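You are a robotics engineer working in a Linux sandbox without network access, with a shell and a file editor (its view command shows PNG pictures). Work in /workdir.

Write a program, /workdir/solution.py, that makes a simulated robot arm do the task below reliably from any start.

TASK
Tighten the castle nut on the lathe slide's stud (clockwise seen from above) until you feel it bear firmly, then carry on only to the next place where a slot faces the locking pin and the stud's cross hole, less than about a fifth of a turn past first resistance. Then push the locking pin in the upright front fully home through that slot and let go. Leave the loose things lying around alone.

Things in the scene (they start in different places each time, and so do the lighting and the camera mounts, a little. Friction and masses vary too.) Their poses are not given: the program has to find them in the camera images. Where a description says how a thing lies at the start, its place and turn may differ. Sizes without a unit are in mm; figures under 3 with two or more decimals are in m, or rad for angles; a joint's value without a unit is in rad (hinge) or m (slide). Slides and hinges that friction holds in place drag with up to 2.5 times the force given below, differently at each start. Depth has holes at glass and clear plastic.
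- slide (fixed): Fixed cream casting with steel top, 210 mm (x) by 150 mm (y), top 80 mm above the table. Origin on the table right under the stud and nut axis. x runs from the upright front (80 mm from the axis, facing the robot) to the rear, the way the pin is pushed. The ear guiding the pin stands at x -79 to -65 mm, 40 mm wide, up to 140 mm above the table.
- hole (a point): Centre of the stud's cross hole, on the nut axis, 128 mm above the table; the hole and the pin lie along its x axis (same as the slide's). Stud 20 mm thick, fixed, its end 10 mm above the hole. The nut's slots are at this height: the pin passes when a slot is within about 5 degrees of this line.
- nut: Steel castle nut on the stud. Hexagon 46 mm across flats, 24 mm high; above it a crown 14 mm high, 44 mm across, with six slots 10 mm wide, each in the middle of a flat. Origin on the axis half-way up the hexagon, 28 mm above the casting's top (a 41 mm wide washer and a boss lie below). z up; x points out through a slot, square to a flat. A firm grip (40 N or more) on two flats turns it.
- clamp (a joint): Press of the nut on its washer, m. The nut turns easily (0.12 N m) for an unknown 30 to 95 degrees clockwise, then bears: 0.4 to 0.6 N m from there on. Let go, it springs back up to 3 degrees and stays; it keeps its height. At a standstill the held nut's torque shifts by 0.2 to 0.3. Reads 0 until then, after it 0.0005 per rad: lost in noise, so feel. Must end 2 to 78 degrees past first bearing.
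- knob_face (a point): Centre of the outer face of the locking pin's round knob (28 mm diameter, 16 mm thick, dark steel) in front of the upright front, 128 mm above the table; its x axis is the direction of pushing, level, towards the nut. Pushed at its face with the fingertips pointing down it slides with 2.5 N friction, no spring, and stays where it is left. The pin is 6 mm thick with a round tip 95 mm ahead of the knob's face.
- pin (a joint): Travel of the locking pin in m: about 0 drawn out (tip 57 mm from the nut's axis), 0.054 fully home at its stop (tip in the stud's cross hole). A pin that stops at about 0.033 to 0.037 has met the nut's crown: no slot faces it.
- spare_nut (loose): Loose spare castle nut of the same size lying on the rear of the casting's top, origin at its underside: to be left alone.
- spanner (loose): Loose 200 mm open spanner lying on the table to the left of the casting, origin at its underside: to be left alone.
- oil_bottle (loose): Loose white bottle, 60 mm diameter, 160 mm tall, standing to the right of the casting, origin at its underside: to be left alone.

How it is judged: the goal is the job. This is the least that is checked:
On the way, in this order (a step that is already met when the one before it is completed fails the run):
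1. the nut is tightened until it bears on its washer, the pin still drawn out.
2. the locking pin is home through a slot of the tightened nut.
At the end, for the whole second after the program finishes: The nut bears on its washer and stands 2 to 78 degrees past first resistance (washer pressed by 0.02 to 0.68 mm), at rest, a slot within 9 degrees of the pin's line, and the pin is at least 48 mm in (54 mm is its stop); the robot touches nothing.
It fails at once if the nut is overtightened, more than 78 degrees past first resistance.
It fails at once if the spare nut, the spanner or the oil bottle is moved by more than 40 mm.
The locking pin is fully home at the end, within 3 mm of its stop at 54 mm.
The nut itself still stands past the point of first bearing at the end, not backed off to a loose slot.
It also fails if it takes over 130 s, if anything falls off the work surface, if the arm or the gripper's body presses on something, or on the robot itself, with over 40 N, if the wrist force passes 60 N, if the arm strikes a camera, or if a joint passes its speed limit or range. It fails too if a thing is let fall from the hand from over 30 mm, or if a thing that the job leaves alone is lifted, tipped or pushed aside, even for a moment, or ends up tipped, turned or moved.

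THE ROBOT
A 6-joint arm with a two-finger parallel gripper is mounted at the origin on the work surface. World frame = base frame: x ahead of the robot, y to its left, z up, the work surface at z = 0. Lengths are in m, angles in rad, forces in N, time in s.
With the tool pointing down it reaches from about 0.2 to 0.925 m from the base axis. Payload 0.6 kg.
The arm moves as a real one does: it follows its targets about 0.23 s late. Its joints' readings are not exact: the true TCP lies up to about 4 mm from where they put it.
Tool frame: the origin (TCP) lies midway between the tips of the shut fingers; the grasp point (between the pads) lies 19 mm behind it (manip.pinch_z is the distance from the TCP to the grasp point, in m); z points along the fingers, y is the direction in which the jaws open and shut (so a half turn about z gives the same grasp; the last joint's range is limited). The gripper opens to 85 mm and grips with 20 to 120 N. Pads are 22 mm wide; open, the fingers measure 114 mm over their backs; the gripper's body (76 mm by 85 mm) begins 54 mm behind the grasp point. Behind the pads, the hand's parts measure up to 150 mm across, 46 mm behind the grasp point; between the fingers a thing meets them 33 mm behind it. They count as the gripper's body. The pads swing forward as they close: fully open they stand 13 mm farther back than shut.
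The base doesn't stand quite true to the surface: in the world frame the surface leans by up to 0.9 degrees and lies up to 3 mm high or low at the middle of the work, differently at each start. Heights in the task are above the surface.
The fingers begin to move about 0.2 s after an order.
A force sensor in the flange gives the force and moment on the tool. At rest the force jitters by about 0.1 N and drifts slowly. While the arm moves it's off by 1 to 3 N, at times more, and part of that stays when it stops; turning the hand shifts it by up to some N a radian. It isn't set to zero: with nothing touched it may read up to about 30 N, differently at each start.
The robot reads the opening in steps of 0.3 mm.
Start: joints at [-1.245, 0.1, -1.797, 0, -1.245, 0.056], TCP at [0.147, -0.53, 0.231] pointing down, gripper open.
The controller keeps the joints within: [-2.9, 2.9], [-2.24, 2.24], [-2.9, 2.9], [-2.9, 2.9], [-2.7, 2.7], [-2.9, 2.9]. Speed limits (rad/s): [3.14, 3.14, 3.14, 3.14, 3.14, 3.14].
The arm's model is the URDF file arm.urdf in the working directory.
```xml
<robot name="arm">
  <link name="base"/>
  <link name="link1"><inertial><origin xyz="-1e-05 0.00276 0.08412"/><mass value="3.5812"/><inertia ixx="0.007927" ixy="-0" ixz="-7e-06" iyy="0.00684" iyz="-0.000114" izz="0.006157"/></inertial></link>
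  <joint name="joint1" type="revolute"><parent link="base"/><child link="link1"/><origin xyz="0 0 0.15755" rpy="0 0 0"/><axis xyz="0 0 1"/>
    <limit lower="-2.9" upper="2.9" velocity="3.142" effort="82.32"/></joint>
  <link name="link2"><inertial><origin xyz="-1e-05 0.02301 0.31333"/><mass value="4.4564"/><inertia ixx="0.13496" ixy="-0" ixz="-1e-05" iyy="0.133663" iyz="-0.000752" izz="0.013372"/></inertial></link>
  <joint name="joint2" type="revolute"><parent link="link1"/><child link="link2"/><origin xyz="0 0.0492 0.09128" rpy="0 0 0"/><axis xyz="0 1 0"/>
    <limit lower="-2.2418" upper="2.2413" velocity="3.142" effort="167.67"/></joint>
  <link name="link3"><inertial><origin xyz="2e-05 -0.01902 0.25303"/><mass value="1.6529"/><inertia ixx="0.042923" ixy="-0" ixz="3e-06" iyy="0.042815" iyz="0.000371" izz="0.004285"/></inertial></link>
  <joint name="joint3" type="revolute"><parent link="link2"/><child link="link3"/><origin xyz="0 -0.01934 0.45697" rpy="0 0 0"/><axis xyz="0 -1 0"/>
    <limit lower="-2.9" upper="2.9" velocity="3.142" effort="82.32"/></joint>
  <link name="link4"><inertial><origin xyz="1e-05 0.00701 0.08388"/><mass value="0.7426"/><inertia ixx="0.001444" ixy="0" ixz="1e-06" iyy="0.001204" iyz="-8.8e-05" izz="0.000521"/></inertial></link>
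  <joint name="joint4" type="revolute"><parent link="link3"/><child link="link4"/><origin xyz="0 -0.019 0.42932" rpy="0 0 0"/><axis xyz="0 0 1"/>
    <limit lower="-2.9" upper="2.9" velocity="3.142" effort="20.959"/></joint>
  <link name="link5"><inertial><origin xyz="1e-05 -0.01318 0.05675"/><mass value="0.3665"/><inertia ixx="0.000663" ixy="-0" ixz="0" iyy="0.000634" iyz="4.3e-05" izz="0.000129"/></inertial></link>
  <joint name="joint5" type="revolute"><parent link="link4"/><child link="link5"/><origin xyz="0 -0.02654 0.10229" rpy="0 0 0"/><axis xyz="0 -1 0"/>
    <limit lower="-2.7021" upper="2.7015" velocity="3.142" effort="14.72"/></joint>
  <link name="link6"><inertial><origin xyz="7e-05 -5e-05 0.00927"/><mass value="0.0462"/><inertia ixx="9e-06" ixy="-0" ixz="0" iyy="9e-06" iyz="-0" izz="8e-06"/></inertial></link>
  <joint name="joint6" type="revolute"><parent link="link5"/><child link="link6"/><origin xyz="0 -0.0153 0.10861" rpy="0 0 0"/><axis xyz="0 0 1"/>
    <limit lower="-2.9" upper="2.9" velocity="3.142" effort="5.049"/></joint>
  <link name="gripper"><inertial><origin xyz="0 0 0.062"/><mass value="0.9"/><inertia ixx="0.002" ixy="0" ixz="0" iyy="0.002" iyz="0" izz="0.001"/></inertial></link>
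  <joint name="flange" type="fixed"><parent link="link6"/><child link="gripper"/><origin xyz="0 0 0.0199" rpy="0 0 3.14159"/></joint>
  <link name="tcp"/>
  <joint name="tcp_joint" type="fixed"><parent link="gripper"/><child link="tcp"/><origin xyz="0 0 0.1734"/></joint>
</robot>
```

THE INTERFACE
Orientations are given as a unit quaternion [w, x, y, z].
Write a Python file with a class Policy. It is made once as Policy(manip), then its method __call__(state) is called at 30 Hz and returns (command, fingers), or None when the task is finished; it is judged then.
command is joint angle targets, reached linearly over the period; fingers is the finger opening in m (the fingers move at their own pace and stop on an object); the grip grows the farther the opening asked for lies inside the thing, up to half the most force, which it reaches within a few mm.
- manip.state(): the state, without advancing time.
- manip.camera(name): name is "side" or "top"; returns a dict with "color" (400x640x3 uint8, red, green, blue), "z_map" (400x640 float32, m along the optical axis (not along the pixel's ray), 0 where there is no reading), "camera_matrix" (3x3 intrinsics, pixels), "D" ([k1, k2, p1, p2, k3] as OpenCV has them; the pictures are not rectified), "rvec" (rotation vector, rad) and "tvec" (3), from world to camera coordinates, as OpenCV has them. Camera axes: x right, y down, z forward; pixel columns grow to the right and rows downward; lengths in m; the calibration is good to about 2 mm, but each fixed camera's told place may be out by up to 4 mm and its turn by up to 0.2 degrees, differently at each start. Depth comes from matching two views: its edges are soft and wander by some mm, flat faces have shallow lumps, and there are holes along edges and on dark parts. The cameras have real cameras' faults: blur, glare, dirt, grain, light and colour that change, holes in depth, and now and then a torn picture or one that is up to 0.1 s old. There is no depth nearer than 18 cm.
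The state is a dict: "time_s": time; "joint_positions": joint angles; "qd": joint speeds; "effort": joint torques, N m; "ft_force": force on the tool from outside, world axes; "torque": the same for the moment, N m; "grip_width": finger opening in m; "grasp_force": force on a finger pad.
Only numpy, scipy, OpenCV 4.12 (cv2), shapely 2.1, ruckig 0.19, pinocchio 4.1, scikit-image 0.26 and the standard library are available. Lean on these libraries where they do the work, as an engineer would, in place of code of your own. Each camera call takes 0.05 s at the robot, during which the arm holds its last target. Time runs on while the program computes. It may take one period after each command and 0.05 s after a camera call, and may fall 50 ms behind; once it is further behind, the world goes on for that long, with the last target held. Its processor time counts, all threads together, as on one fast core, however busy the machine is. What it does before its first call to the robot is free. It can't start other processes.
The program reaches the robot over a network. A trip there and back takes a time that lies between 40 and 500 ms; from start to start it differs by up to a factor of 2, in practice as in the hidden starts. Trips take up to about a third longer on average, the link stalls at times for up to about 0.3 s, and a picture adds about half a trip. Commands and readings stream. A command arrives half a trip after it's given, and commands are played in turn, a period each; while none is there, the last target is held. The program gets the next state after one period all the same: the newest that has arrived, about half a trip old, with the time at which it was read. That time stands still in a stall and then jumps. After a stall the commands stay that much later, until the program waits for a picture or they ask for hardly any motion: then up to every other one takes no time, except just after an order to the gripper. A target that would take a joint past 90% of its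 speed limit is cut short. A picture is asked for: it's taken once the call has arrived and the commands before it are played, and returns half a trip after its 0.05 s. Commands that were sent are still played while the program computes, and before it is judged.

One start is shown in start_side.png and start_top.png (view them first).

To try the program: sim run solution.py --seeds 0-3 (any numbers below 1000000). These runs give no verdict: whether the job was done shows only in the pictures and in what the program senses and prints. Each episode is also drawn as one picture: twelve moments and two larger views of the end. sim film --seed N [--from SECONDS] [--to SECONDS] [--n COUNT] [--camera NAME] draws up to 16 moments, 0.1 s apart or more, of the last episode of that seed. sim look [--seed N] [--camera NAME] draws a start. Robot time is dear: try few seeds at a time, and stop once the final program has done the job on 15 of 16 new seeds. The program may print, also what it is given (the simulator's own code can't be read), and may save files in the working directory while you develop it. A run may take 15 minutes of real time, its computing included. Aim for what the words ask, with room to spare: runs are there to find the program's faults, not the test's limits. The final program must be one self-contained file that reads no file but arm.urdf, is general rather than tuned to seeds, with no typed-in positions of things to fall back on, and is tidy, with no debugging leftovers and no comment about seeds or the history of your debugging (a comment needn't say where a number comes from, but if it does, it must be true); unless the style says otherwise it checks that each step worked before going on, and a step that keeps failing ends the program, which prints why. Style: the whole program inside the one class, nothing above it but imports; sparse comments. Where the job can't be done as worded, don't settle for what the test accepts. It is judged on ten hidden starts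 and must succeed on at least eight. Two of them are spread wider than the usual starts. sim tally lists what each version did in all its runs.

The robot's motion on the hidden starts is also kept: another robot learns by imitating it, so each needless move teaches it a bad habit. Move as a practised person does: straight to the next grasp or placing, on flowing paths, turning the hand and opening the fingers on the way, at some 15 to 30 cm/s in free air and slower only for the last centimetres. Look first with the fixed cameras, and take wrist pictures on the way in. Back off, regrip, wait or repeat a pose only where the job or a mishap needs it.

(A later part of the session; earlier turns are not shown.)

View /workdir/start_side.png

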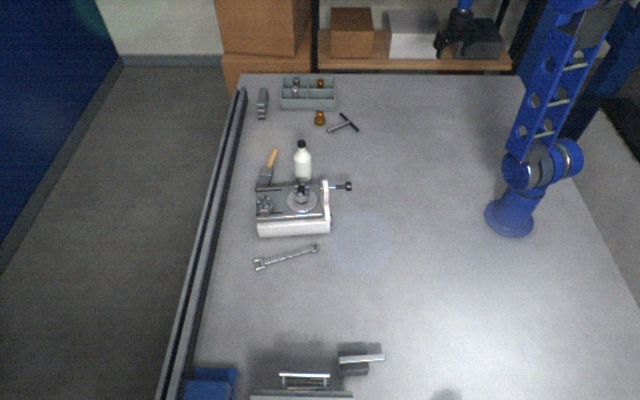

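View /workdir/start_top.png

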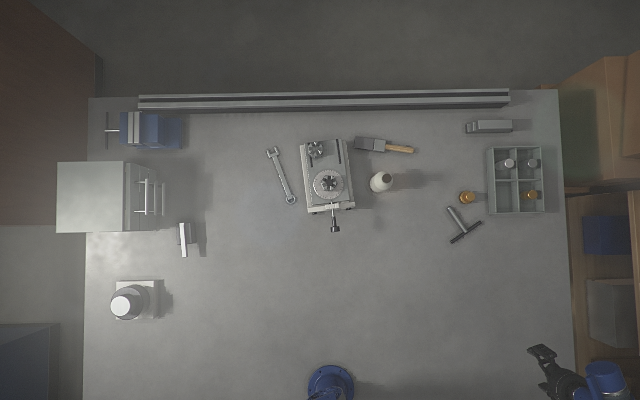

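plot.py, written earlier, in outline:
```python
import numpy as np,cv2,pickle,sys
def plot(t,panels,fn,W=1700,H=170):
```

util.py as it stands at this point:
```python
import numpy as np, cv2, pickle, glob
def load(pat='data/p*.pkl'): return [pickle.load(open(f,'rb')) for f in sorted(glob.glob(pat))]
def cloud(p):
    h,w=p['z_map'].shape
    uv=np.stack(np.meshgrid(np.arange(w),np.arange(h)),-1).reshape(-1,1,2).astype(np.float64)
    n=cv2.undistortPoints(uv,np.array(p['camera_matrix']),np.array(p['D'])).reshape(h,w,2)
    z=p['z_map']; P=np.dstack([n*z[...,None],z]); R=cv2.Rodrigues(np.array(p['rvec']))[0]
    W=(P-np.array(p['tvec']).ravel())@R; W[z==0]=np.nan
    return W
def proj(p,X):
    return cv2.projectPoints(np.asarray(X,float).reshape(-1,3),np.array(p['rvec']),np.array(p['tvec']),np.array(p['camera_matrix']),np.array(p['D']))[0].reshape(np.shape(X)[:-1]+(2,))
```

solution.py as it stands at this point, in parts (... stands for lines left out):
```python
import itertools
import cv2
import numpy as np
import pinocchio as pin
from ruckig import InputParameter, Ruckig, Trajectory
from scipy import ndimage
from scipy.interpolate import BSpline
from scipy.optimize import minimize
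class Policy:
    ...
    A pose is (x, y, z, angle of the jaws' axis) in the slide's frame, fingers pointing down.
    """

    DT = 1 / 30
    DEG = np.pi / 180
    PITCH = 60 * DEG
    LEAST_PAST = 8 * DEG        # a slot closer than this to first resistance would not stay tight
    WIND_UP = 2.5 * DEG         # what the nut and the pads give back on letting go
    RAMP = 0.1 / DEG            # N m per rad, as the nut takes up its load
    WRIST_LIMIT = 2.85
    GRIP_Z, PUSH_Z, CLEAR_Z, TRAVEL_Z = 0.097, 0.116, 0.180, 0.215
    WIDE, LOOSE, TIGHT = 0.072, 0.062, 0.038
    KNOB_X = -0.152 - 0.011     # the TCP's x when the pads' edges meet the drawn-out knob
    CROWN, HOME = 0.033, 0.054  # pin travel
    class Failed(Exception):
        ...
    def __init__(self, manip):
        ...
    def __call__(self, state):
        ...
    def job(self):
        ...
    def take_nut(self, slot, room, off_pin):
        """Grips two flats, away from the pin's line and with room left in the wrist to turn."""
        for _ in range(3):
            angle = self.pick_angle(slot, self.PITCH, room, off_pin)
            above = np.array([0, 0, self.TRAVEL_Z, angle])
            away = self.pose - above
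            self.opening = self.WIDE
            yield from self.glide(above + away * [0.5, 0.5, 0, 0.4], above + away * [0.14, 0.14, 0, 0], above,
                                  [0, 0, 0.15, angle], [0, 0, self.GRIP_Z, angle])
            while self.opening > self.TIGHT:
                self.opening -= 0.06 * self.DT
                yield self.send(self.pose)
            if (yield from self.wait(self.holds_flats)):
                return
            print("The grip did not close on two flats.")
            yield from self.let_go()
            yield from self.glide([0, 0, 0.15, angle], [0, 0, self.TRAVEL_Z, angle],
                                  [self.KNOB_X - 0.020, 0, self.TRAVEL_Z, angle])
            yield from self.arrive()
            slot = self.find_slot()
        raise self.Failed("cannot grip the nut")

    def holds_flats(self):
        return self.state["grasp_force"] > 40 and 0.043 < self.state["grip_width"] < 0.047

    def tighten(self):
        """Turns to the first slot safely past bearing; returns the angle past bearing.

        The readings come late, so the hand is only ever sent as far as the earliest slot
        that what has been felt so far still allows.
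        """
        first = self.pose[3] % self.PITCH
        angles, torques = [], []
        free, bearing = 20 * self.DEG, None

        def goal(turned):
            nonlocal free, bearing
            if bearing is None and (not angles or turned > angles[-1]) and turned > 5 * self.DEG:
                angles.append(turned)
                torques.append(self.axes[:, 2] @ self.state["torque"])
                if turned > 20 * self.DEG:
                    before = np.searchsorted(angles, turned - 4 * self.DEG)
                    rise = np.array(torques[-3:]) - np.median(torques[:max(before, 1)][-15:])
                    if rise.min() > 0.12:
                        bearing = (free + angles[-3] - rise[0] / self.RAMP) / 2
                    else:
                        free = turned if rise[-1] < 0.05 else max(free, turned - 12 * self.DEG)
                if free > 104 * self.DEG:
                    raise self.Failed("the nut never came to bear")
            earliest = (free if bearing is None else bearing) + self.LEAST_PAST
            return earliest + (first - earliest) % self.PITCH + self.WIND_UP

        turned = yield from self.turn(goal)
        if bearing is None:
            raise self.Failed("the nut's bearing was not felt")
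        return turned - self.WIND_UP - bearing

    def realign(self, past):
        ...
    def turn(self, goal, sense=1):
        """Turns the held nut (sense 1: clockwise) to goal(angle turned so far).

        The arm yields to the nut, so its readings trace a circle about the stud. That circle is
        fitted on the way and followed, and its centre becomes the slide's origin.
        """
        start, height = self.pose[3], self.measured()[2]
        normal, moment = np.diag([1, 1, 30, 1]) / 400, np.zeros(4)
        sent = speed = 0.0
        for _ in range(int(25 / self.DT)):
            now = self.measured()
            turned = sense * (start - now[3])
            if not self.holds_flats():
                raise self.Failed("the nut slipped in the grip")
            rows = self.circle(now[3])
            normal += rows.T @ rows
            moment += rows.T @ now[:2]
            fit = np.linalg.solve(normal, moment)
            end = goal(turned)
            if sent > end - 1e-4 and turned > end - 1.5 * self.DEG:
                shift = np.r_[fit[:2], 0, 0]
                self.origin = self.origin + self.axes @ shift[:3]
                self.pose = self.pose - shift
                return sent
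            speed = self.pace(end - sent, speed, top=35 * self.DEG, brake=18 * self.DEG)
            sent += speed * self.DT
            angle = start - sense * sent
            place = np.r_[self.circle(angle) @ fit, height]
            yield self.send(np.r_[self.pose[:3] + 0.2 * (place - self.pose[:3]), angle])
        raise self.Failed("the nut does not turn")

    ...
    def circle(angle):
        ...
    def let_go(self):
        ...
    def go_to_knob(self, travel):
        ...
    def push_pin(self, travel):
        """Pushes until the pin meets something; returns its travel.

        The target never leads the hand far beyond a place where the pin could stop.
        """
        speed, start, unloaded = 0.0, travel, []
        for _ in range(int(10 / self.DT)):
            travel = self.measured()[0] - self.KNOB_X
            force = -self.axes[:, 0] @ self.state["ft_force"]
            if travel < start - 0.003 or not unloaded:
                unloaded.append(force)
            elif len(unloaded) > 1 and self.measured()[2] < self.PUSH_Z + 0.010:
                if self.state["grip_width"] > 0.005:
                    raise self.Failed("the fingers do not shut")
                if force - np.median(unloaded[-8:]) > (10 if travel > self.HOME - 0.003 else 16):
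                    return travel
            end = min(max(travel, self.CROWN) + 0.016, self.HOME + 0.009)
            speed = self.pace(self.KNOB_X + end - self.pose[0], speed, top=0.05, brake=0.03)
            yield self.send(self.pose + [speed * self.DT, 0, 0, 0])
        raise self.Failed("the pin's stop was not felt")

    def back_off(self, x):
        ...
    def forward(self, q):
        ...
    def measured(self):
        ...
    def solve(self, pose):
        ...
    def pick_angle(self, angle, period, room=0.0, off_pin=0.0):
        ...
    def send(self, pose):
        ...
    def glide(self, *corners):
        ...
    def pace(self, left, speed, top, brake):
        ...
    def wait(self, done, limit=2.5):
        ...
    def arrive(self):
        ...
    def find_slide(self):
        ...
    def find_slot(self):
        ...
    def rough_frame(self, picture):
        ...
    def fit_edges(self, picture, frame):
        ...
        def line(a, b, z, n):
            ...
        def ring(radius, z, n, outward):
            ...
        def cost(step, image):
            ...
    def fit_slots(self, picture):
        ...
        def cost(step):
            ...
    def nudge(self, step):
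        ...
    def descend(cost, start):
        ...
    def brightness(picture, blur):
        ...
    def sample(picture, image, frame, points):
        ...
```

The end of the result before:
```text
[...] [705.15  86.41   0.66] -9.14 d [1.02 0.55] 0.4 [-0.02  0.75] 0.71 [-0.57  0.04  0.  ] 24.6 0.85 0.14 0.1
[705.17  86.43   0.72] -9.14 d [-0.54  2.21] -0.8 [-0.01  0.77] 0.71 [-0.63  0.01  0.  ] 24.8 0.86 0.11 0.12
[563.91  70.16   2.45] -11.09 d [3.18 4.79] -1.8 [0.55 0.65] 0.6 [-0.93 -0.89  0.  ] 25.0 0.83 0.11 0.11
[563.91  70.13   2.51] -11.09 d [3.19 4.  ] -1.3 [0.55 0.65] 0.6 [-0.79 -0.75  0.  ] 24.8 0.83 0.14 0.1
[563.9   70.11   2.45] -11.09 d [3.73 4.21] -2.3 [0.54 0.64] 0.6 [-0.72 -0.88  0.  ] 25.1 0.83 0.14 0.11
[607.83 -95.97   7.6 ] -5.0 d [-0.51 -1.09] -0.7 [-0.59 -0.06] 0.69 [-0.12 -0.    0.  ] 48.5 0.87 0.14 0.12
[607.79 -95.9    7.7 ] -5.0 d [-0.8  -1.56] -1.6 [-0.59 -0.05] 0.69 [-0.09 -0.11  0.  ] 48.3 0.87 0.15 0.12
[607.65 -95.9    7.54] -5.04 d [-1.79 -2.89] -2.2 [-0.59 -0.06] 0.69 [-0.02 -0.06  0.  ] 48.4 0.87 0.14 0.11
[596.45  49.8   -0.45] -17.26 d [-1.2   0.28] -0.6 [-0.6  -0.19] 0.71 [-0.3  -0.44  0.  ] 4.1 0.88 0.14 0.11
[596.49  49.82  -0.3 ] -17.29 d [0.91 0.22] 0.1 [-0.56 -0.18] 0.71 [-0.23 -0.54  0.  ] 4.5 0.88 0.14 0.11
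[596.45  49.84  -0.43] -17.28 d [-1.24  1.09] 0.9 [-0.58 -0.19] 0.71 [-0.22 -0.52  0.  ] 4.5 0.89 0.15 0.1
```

```bash
cd /workdir; cat solution.py devwrap.py > dev.py; sim run dev.py --seeds 0-3
```

```text
seed 0: ran (24.74 s, 0.12 s of it while the program computed)
  peaks (forces smoothed over 0.04 s; joint_speed as a share of its limit): {'wrist_N': 40.54, 'joint_speed': 0.5}
  printed:
    edges [ 0.618 -0.054  0.004] -19.2 0.64
    slots [-0.5 -0.3] 5.7 0.88
    turned 128.2 axis shift [-4.  -0.8  0. ] w 0.044902 q6 1.9
    Done: nut about 40 degrees past bearing, pin 53.9 mm in.
    take_nut@5.7 turn@11.9 let_go@12.7 go_to_knob@14.7 push_pin@18.1 back_off@19.7
    slots [-0.6 -0.5] 1.6 0.85
    knob seen at travel 54.4
    log logs/20936596.pkl
seed 1: ran (22.0 s, 0.13 s of it while the program computed)
  peaks (forces smoothed over 0.04 s; joint_speed as a share of its limit): {'wrist_N': 37.68, 'joint_speed': 0.26}
  printed:
    edges [ 0.63   0.047 -0.002] 18.0 0.54
    slots [-1.1  0. ] 15.2 0.84
    turned 77.7 axis shift [-0.8 -4.4 -0. ] w 0.044902 q6 0.36
    Done: nut about 21 degrees past bearing, pin 54.2 mm in.
    take_nut@5.8 turn@9.6 let_go@10.4 go_to_knob@12.2 push_pin@15.6 back_off@17.2
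    slots [-1.  -0.2] 0.5 0.79
    knob seen at travel 52.8
    log logs/20933217.pkl
seed 2: ran (24.36 s, 0.13 s of it while the program computed)
  peaks (forces smoothed over 0.04 s; joint_speed as a share of its limit): {'wrist_N': 38.3, 'joint_speed': 0.27}
  printed:
    edges [ 0.617  0.031 -0.001] -16.8 0.66
    slots [-1.2 -0.1] -13.4 0.9
    turned 109.1 axis shift [-6.7 -0.4  0. ] w 0.044902 q6 -0.1
    Done: nut about 55 degrees past bearing, pin 54.0 mm in.
    take_nut@6.0 turn@11.7 let_go@12.5 go_to_knob@14.3 push_pin@17.8 back_off@19.5
    slots [-1.4 -0.4] 0.8 0.79
    knob seen at travel 54.0
    log logs/20936185.pkl
seed 3: ran (22.65 s, 0.12 s of it while the program computed)
  peaks (forces smoothed over 0.04 s; joint_speed as a share of its limit): {'wrist_N': 40.11, 'joint_speed': 0.22}
  printed:
    edges [ 0.655  0.154 -0.005] 12.8 0.71
    slots [-2.1 -0.1] 16.1 0.73
    turned 78.6 axis shift [-1.9  4.3 -0. ] w 0.044902 q6 0.63
    Done: nut about 22 degrees past bearing, pin 53.8 mm in.
    take_nut@6.2 turn@10.1 let_go@11.0 go_to_knob@12.8 push_pin@16.3 back_off@17.8
    slots [-1.3 -0.2] 0.9 0.8
    knob seen at travel 52.2
    log logs/20933399.pkl
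seed 0 drawn, picture: /workdir/pics/film_14_0.png
seed 1 drawn, picture: /workdir/pics/film_14_1.png
seed 2 drawn, picture: /workdir/pics/film_14_2.png
seed 3 drawn, picture: /workdir/pics/film_14_3.png
4 run
```

```bash
cd /workdir; python plot.py logs/20936596.pkl /tmp/a.png 5.5 12.9; python plot.py logs/20936596.pkl /tmp/b.png 12 20; sim film --seed 0 --from 12 --to 19.5 --n 16
```

View /tmp/a.png

View /tmp/b.png

View /workdir/pics/film_14_0.png

```text
picture: /workdir/pics/part_0_0.png
```

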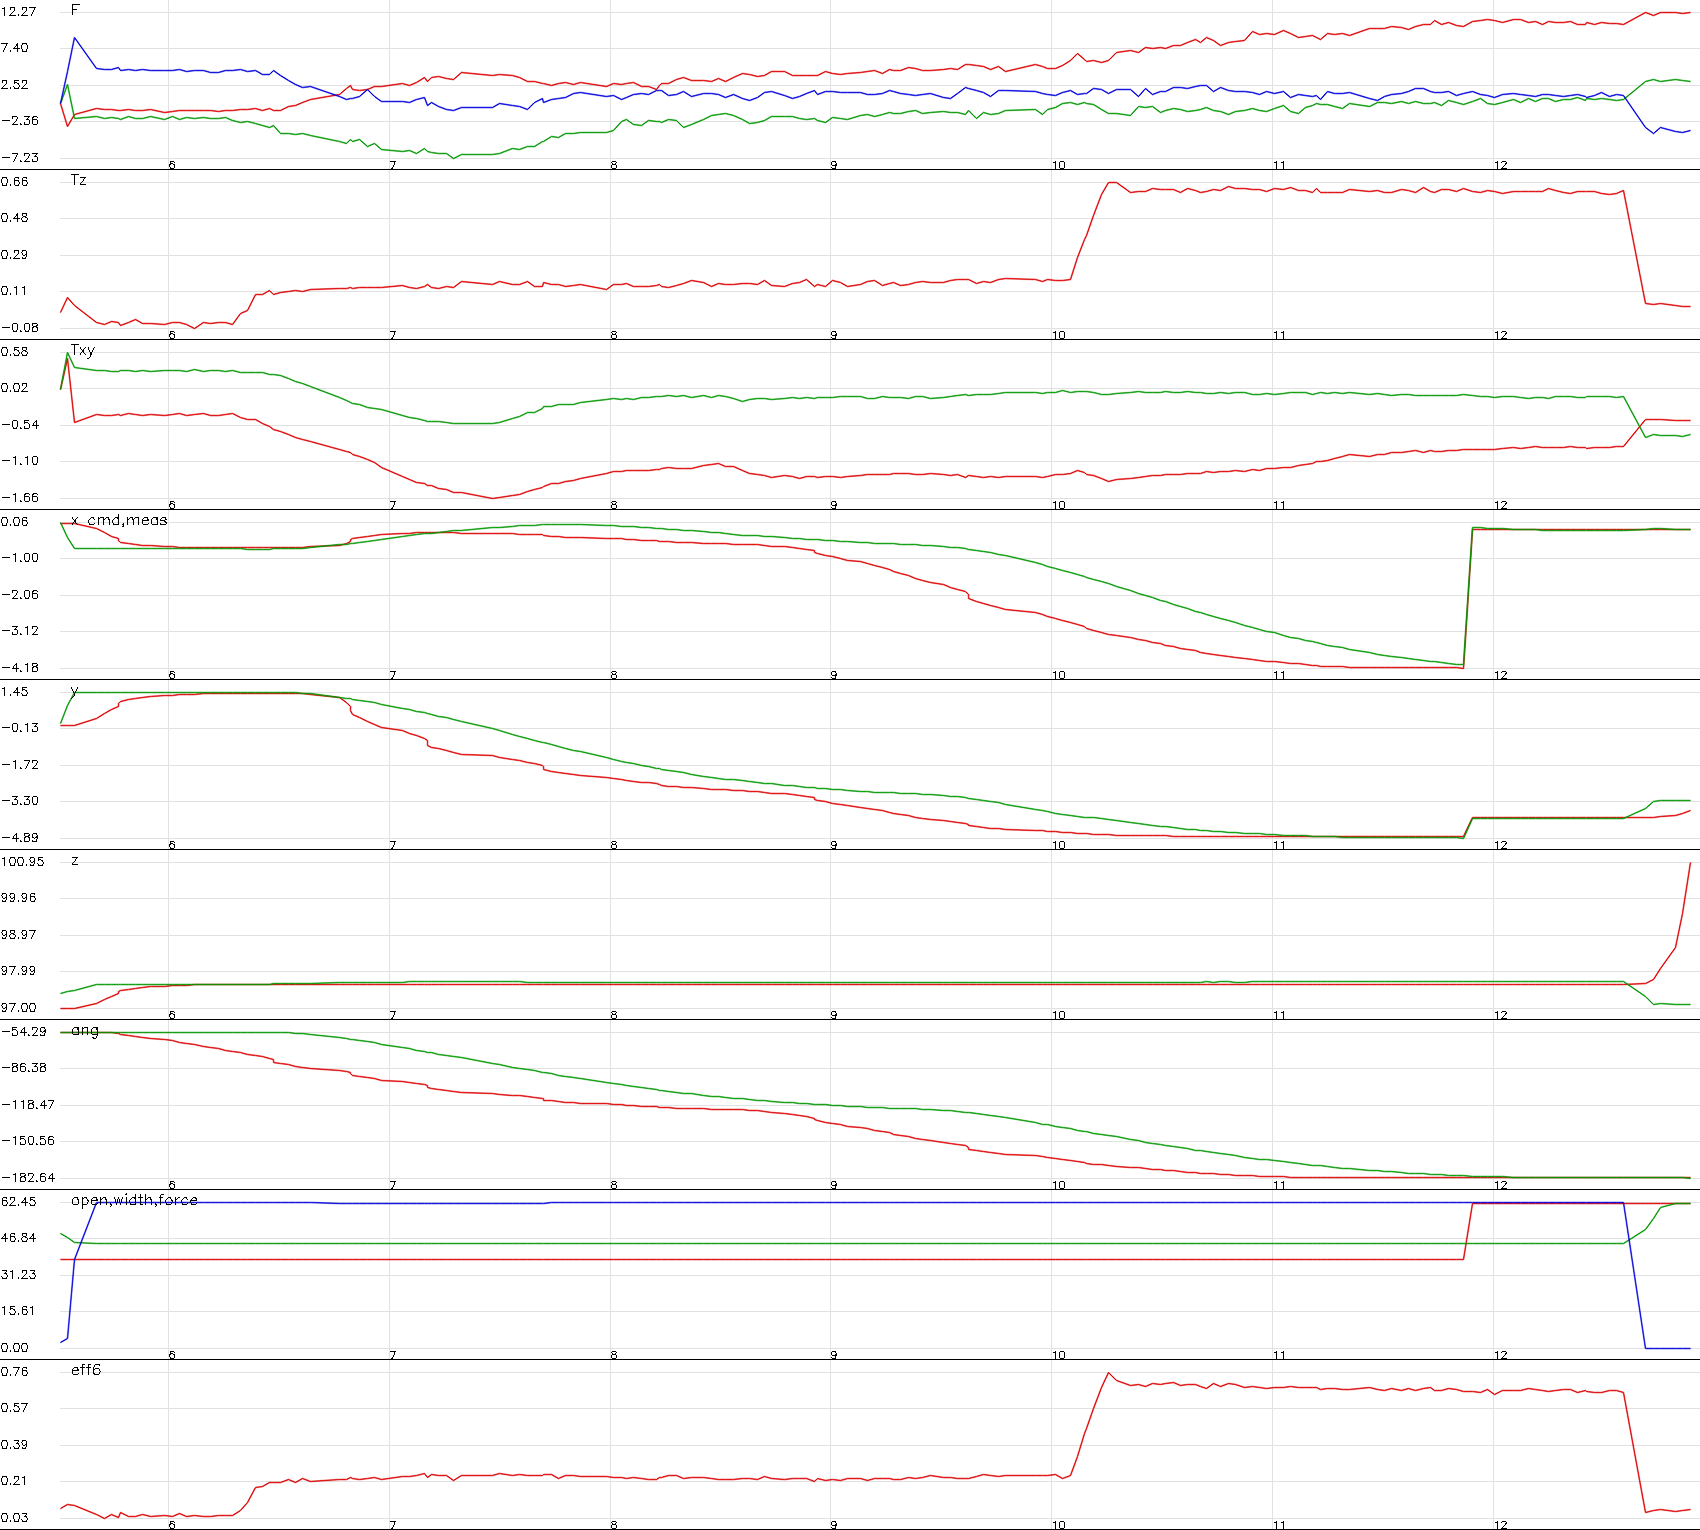

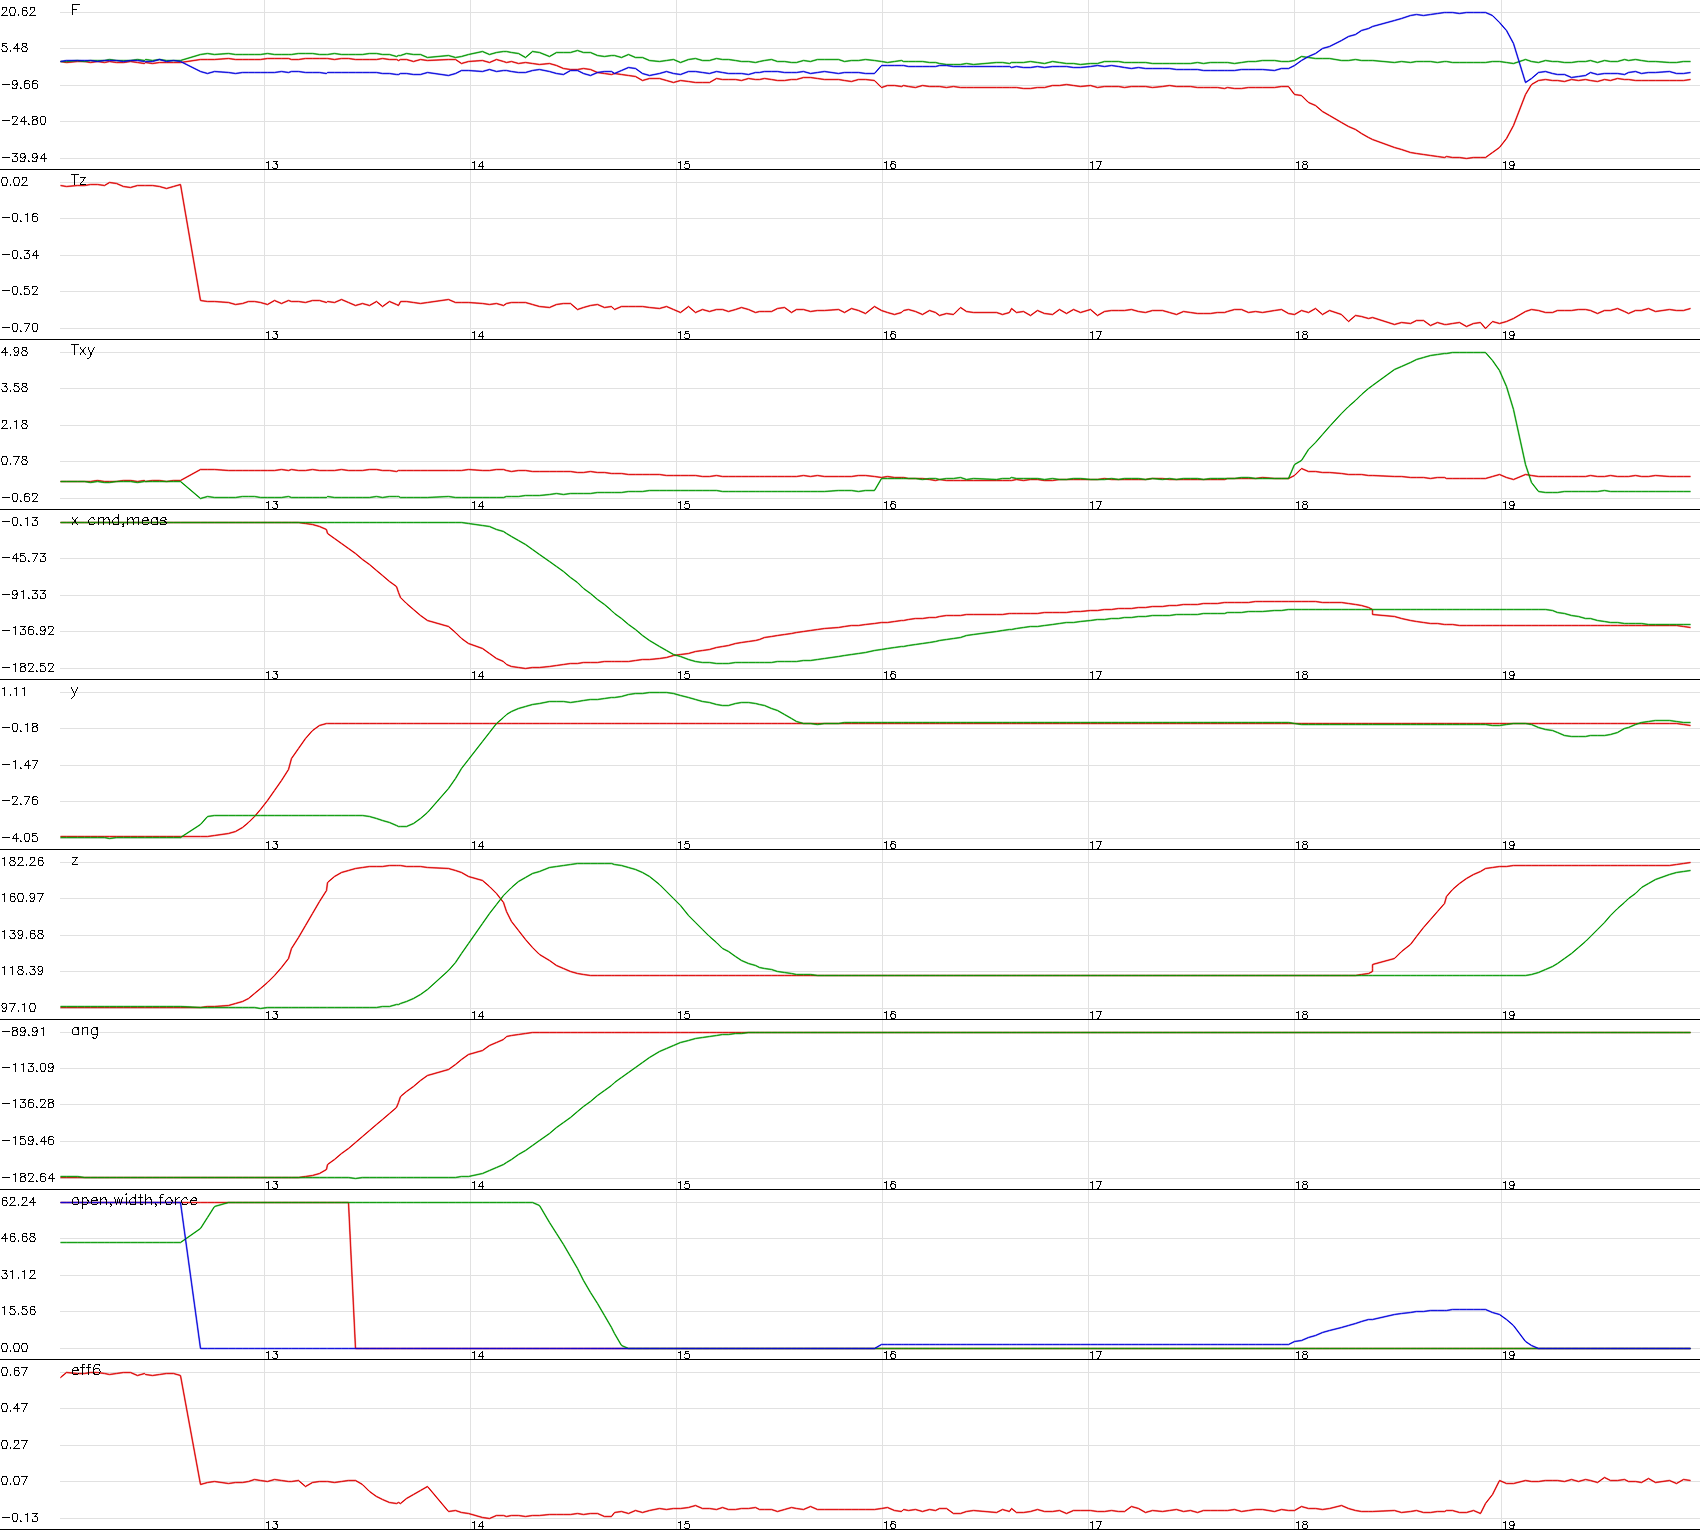

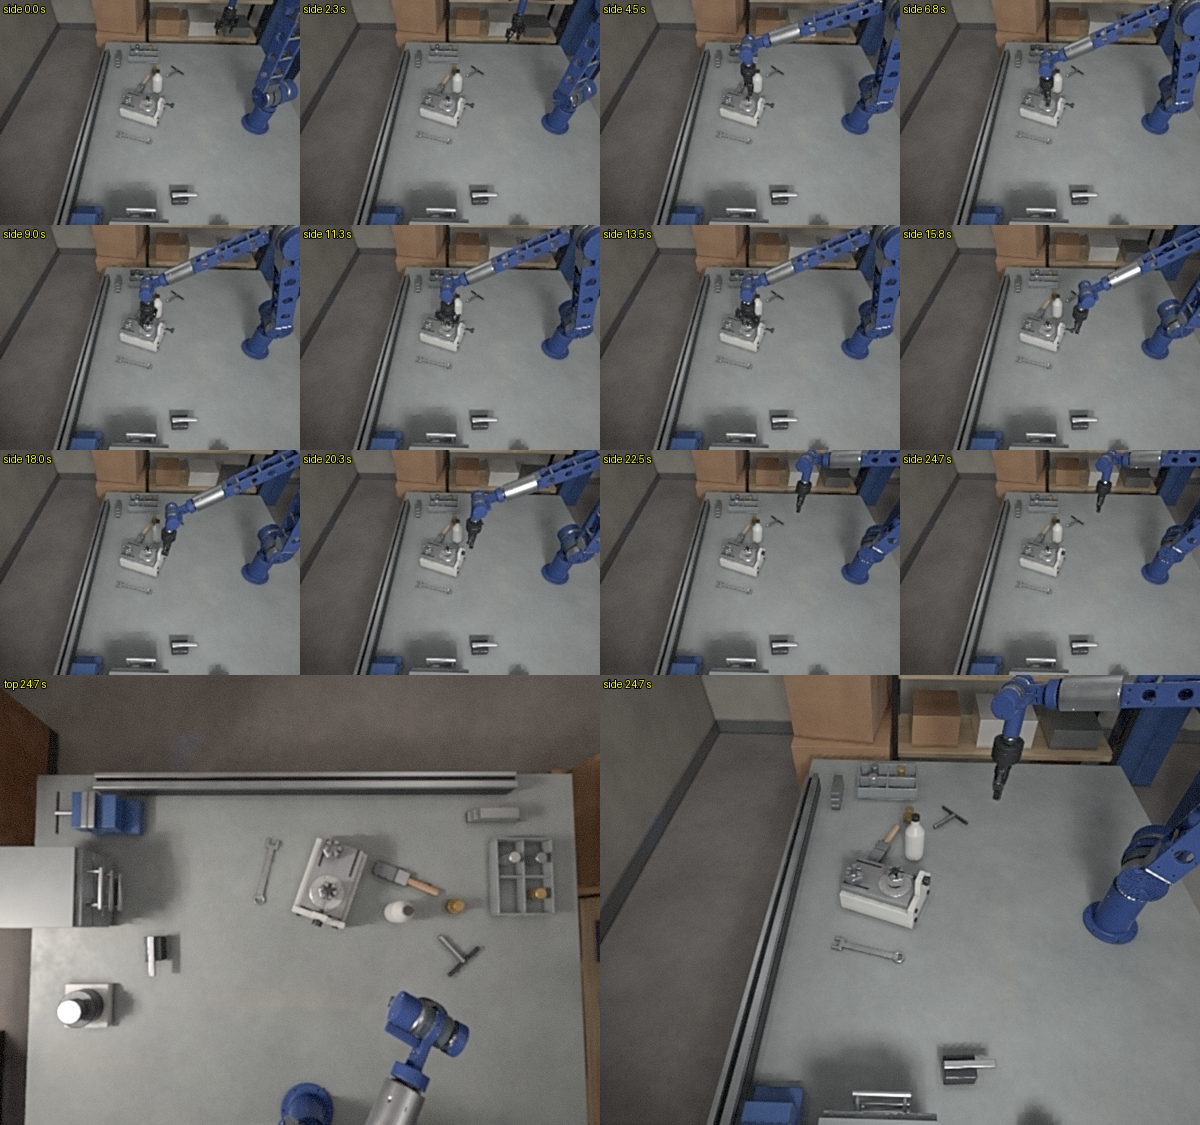

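```bash
cd /workdir; python - <<'E'
s=open('solution.py').read()
def rep(a,b):
    global s
    assert s.count(a)==1,a
    s=s.replace(a,b)
rep("WIND_UP = 2.5 * DEG ","WIND_UP = 3.3 * DEG ")
rep("free, bearing = 20 * self.DEG, None","free, bearing = 24 * self.DEG, None")
rep("bearing = (free + angles[-3] - rise[0] / self.RAMP) / 2","bearing = max(free, (free + angles[-3] - rise[0] / self.RAMP) / 2)")
rep("free = turned if rise[-1] < 0.05 else max(free, turned - 12 * self.DEG)","free = max(free, turned if rise[-1] < 0.05 else turned - 6 * self.DEG)")
rep("turned > end - 1.5 * self.DEG","turned > end - 4 * self.DEG")
rep("""        if bearing is None:
            raise self.Failed("the nut's bearing was not felt")
""","")
rep("""(10 if travel > self.HOME - 0.003 else 16)""","""(9 if travel > self.HOME - 0.003 else 15)""")
rep("""            end = min(max(travel, self.CROWN) + 0.016, self.HOME + 0.009)
""","""            end = self.HOME + 0.005 if travel > self.CROWN + 0.006 else max(travel, self.CROWN) + 0.007
""")
rep("brake=0.03)","brake=0.025)")
open('solution.py','w').write(s)
E
python - <<'E'
import sys; sys.path.insert(0,'/workdir')
from plot import *
for f in ('20936596','20933217','20936185','20933399'):
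    D=get(f'/workdir/logs/{f}.pkl'); k=D['tag']=='take_nut'; m=D['meas'][k]; r=np.hypot(m[:,0],m[:,1]); c=D['cmd'][k][-1]
    print([ (z,round(r[np.argmax(m[:,2]<z)]*1e3,1),round(np.degrees(m[np.argmax(m[:,2]<z),3]-c[3]),1)) for z in (.2,.18,.16,.14,.12)], 'z at contact',m[np.argmax(D['grip_width'][k]<.052),2])
E
mk(){ cat solution.py devwrap.py > $1; cat >> $1; }
mk inj1.py <<'E'
_t0=Policy.tighten
def _t1(self):
    self.WIND_UP=(3.3-11)*self.DEG
    tr=self.turn
    self.WIND_UP=3.3*self.DEG
    self.turn=lambda goal: tr(lambda t:(lambda g,c: g-(11*self.DEG if c['bearing'] is not None else 0))(goal(t),dict(zip(goal.__code__.co_freevars,[x.cell_contents for x in goal.__closure__]))))
    r=yield from _t0(self); del self.turn
    return r
Policy.tighten=_t1
E
mk inj2.py <<'E'
_t0=Policy.tighten
def _t1(self):
    self.WIND_UP=12*self.DEG
    r=yield from _t0(self); del self.WIND_UP
    return r+8.7*self.DEG
Policy.tighten=_t1
E
mk inj3.py <<'E'
_f0=Policy.find_slide
def _f1(self):
    r=_f0(self); self.origin+=[0,0,.004]; return r+9*self.DEG
Policy.find_slide=_f1
E
sim run inj1.py --seeds 2; sim run inj2.py --seeds 4;  sim run inj3.py --seeds 5
```

```text
[(0.2, np.float64(26.1), np.float64(-0.5)), (0.18, np.float64(8.5), np.float64(-0.1)), (0.16, np.float64(4.5), np.float64(-0.0)), (0.14, np.float64(2.2), np.float64(0.0)), (0.12, np.float64(0.9), np.float64(-0.0))] z at contact 0.09744973517311724
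[(0.2, np.float64(31.3), np.float64(-0.9)), (0.18, np.float64(11.3), np.float64(-0.1)), (0.16, np.float64(6.4), np.float64(0.0)), (0.14, np.float64(2.4), np.float64(0.1)), (0.12, np.float64(0.8), np.float64(0.1))] z at contact 0.09753292735883937
[(0.2, np.float64(30.6), np.float64(-1.5)), (0.18, np.float64(8.3), np.float64(-0.3)), (0.16, np.float64(6.2), np.float64(-0.2)), (0.14, np.float64(2.6), np.float64(-0.1)), (0.12, np.float64(0.9), np.float64(-0.0))] z at contact 0.0974755683251234
[(0.2, np.float64(28.1), np.float64(-0.5)), (0.18, np.float64(13.8), np.float64(-0.1)), (0.16, np.float64(4.3), np.float64(0.1)), (0.14, np.float64(2.3), np.float64(0.1)), (0.12, np.float64(1.0), np.float64(0.0))] z at contact 0.09772456228541884
seed 2: ran (25.06 s, 0.13 s of it while the program computed)
  peaks (forces smoothed over 0.04 s; joint_speed as a share of its limit): {'wrist_N': 24.9, 'joint_speed': 0.33}
  printed:
    edges [ 0.617  0.031 -0.001] -16.8 0.66
    slots [-1.2 -0.1] -13.4 0.9
    turned 98.9 axis shift [-6.7 -0.3  0. ] w 0.044902 q6 -0.28
    Done: nut about 44 degrees past bearing, pin 54.0 mm in.
    take_nut@6.0 turn@11.0 let_go@11.9 go_to_knob@13.8 push_pin@18.5 back_off@20.2
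    slots [-1.3  0. ] 10.8 0.79
    knob seen at travel 53.4
    log logs/21014574.pkl
seed 2 drawn, picture: /workdir/pics/film_15_2.png
1 run
seed 4: ran (22.57 s, 0.16 s of it while the program computed)
  peaks (forces smoothed over 0.04 s; joint_speed as a share of its limit): {'wrist_N': 25.58, 'joint_speed': 0.23}
  printed:
    edges [ 0.596  0.05  -0.   ] -17.3 0.71
    slots [-0.3 -0.4] 4.1 0.88
    turned 76.1 axis shift [0.5 2.8 0. ] w 0.045216 q6 1.18
    Done: nut about 39 degrees past bearing, pin 53.8 mm in.
    take_nut@5.9 turn@9.4 let_go@10.3 go_to_knob@12.1 push_pin@16.2 back_off@17.7
    slots [-0.1 -0.5] -7.7 0.81
    knob seen at travel 53.6
    log logs/21043324.pkl
seed 4 drawn, picture: /workdir/pics/film_16_4.png
1 run
seed 5: ran (23.38 s, 0.11 s of it while the program computed)
  peaks (forces smoothed over 0.04 s; joint_speed as a share of its limit): {'wrist_N': 22.07, 'joint_speed': 0.2}
  printed:
    edges [0.705 0.086 0.   ] -9.1 0.71
    slots [-0.6  0. ] 24.7 0.85
    turned 97.0 axis shift [-0.3  2.2 -0. ] w 0.046472 q6 0.9
    Done: nut about 31 degrees past bearing, pin 53.9 mm in.
    take_nut@6.0 turn@10.8 let_go@11.4 go_to_knob@13.3 push_pin@17.4 back_off@18.8
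    slots [-0.4  0.5] -7.1 0.77
    knob seen at travel 55.0
    log logs/21074505.pkl
seed 5 drawn, picture: /workdir/pics/film_17_5.png
1 run
```

```bash
cd /workdir; python plot.py logs/21014574.pkl /tmp/a.png 13.5 20.5; python - <<'E'
import pickle,cv2,numpy as np,solution,pinocchio as pin
from util import proj
out=[]
for f in ('20936185','21014574','21043324','21074505'):
    L=pickle.load(open(f'logs/{f}.pkl','rb')); p=L['pics'][-1]; H=L['seen']
    X,Y=np.meshgrid(np.arange(-.12,.04,.0002),np.arange(.04,-.04,-.0002)); uv=proj(p,np.dstack([X,Y,.132+0*X])@H[:3,:3].T+H[:3,3]).astype(np.float32)
    im=np.ascontiguousarray(cv2.normalize(cv2.remap(p['color'],uv[...,0],uv[...,1],cv2.INTER_CUBIC),None,0,255,cv2.NORM_MINMAX)[...,::-1]); cv2.line(im,(0,200),(800,200),(0,0,255)); out.append(im)
cv2.imwrite('/tmp/b.png',np.vstack([np.hstack(out[:2]),np.hstack(out[2:])]))
E
```

View /tmp/a.png

View /tmp/b.png

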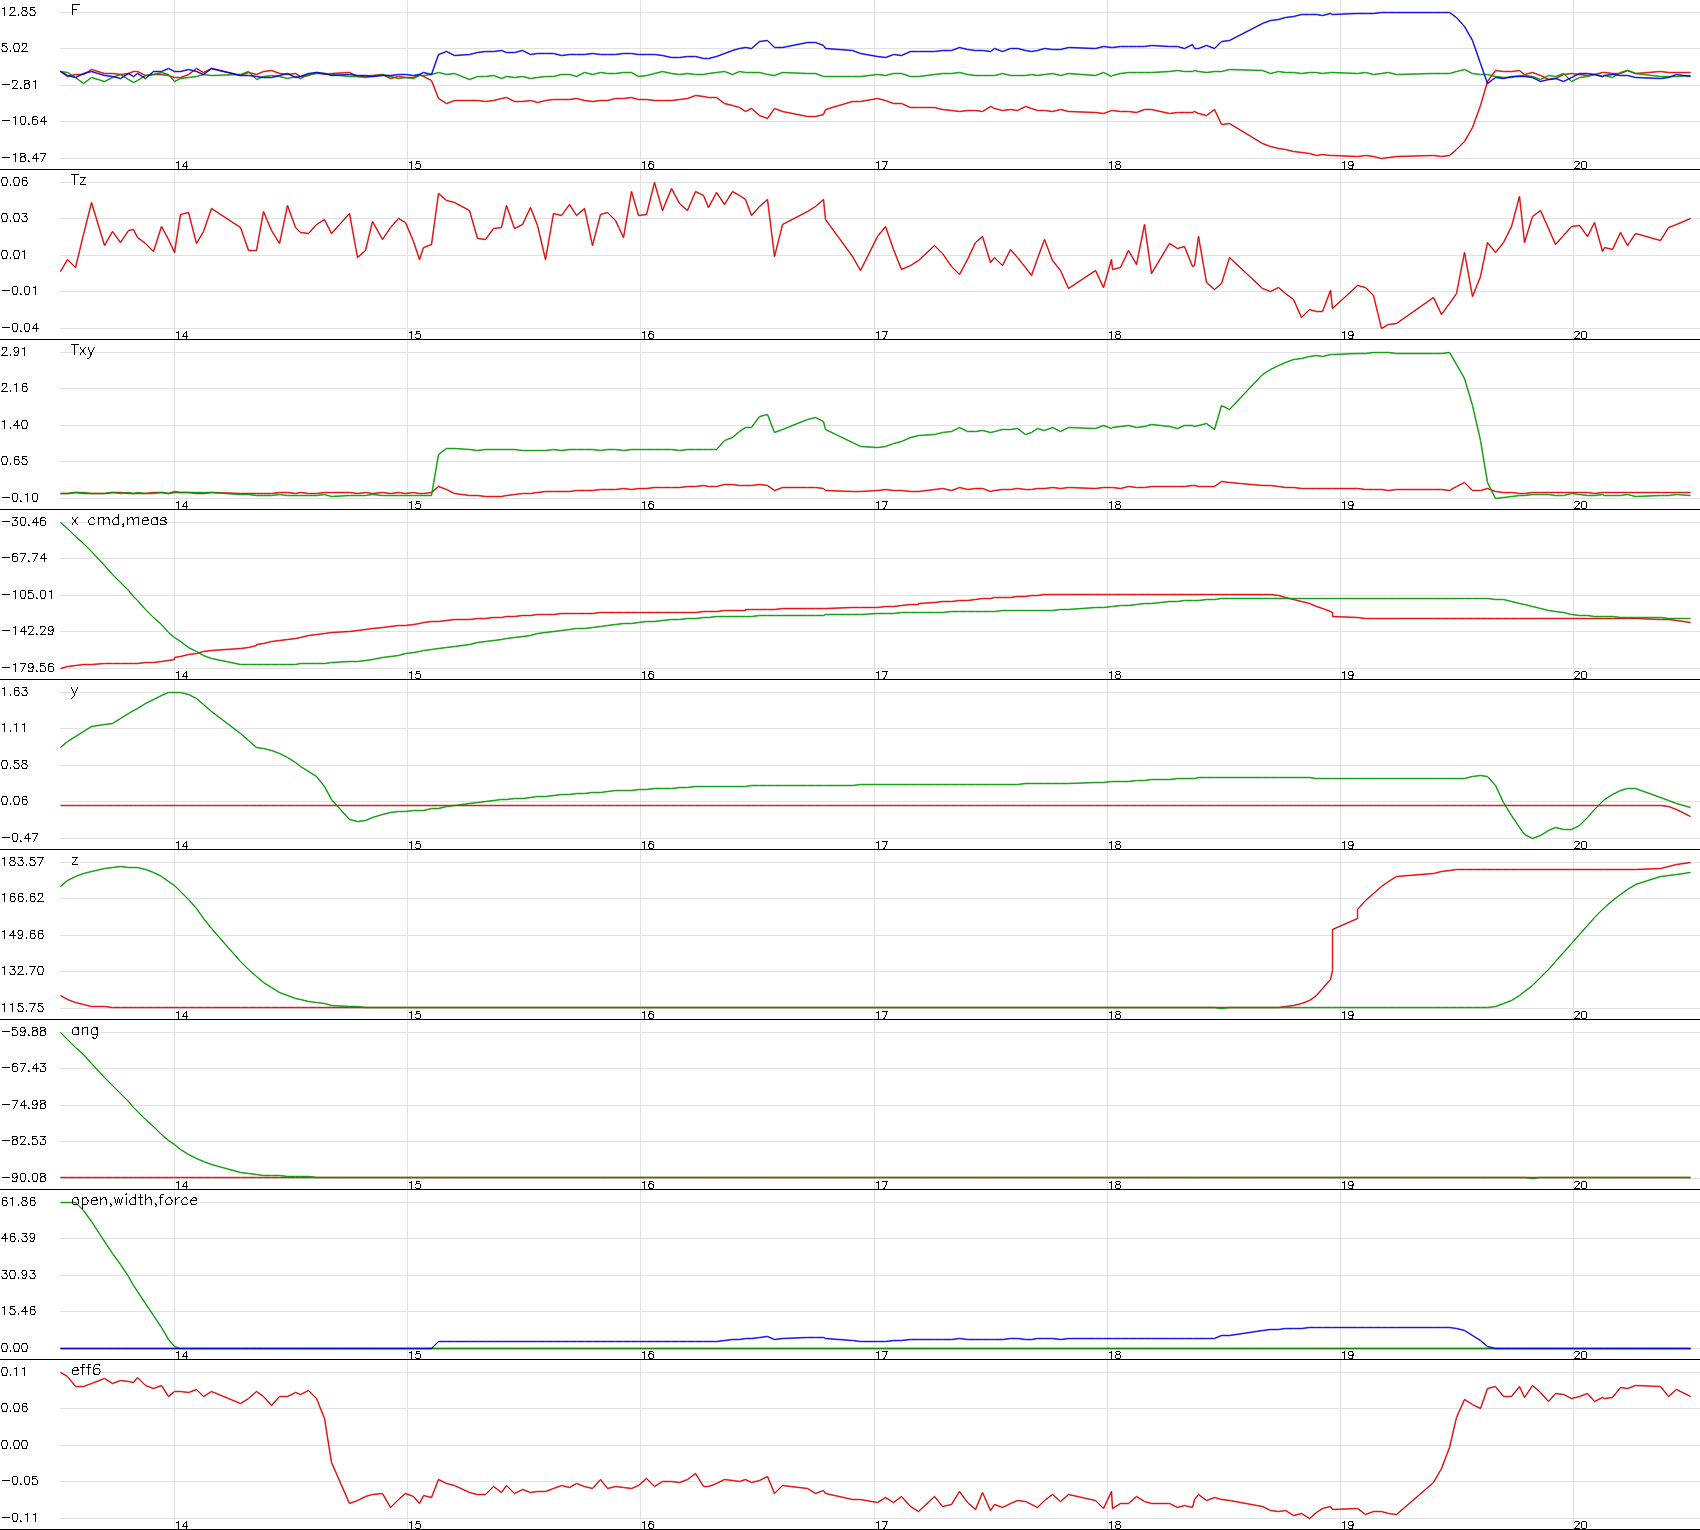

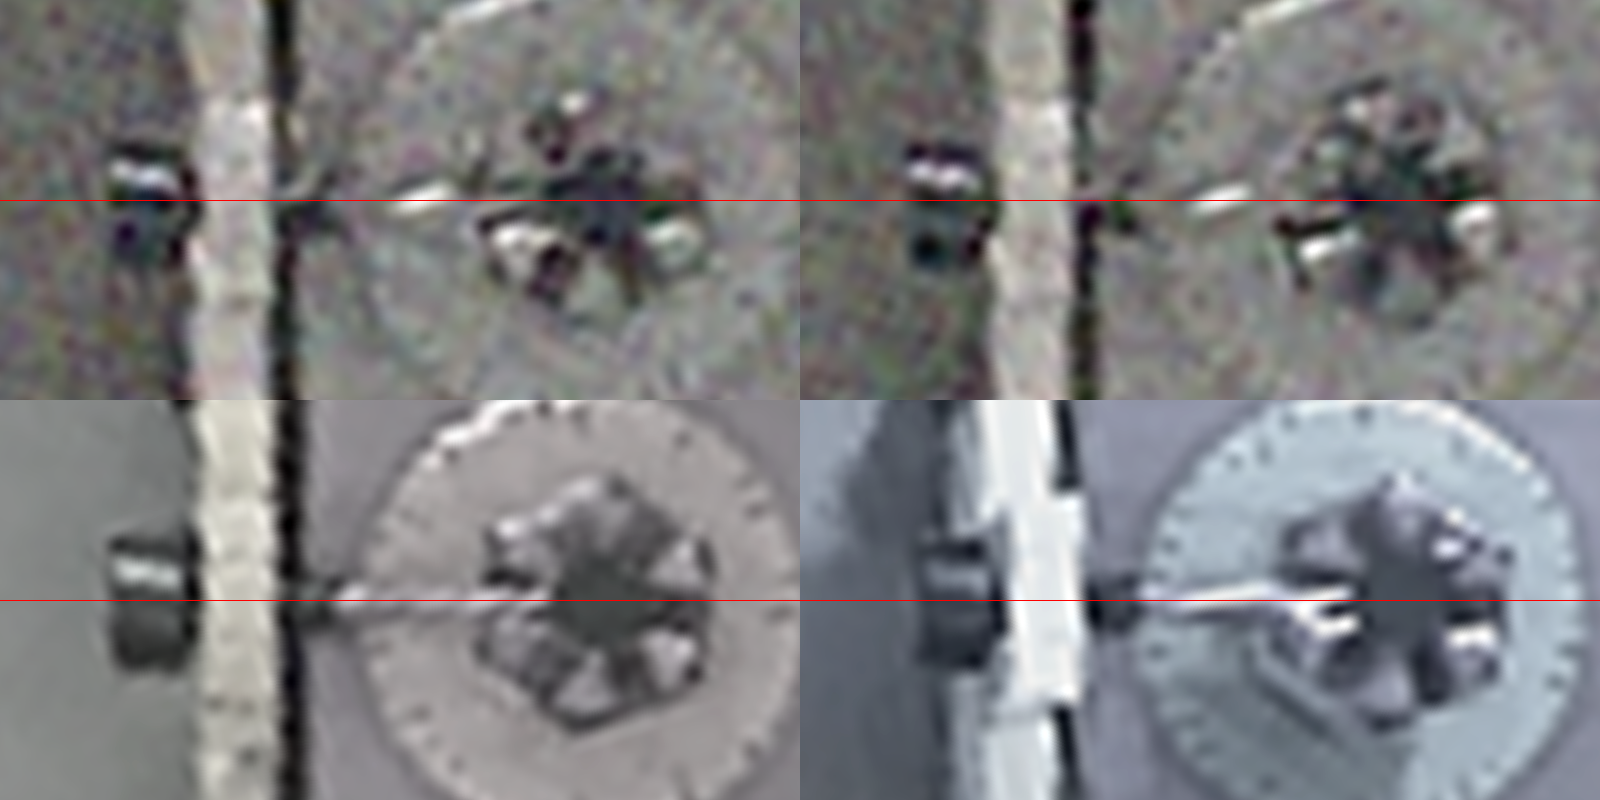

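```bash
cd /workdir; python - <<'E'
s=open('solution.py').read()
def rep(a,b):
    global s
    assert s.count(a)==1,a
    s=s.replace(a,b)
rep("""            if (yield from self.wait(self.holds_flats)):""","""            if (yield from self.wait(lambda: self.holds_nut(force=40, widest=0.0463), limit=1.8)):""")
rep("""    def holds_flats(self):
        return self.state["grasp_force"] > 40 and 0.043 < self.state["grip_width"] < 0.047
""","""    def holds_nut(self, force, widest):
        return self.state["grasp_force"] > force and 0.043 < self.state["grip_width"] < widest
""")
rep("if not self.holds_flats():","if not self.holds_nut(force=30, widest=0.048):")
a=s.index("        speed, start, unloaded = 0.0, travel, []"); b=s.index("            speed = self.pace(self.KNOB_X + end")
s=s[:a]+"""        speed, start, unloaded = 0.0, travel, []
        for _ in range(int(10 / self.DT)):
            now = self.measured()
            travel = now[0] - self.KNOB_X
            force = -self.axes[:, 0] @ self.state["ft_force"]
            if not unloaded or travel < start - 0.003 or now[2] > self.PUSH_Z + 0.010:
                unloaded.append(force)
            elif self.state["grip_width"] > 0.005:
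                raise self.Failed("the fingers do not shut")
            elif force - np.median(unloaded[-8:]) > (8 if travel > self.HOME - 0.003 and speed < 1e-4 else 15):
                return travel
            end = self.HOME + 0.005 if self.CROWN + 0.006 < travel < self.HOME + 0.005 else self.CROWN + 0.007
"""+s[b:]
open('solution.py','w').write(s)
E
grep -n "end = self.HOME" -B14 -A6 solution.py
```

```text
192-
193-        The target never leads the hand far beyond a place where the pin could stop.
194-        """
195-        speed, start, unloaded = 0.0, travel, []
196-        for _ in range(int(10 / self.DT)):
197-            now = self.measured()
198-            travel = now[0] - self.KNOB_X
199-            force = -self.axes[:, 0] @ self.state["ft_force"]
200-            if not unloaded or travel < start - 0.003 or now[2] > self.PUSH_Z + 0.010:
201-                unloaded.append(force)
202-            elif self.state["grip_width"] > 0.005:
203-                raise self.Failed("the fingers do not shut")
204-            elif force - np.median(unloaded[-8:]) > (8 if travel > self.HOME - 0.003 and speed < 1e-4 else 15):
205-                return travel
206:            end = self.HOME + 0.005 if self.CROWN + 0.006 < travel < self.HOME + 0.005 else self.CROWN + 0.007
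207-            speed = self.pace(self.KNOB_X + end - self.pose[0], speed, top=0.05, brake=0.025)
208-            yield self.send(self.pose + [speed * self.DT, 0, 0, 0])
209-        raise self.Failed("the pin's stop was not felt")
210-
211-    def back_off(self, x):
212-        yield from self.glide([x, 0, self.PUSH_Z, self.pose[3]], [x, 0, self.CLEAR_Z, self.pose[3]])
```

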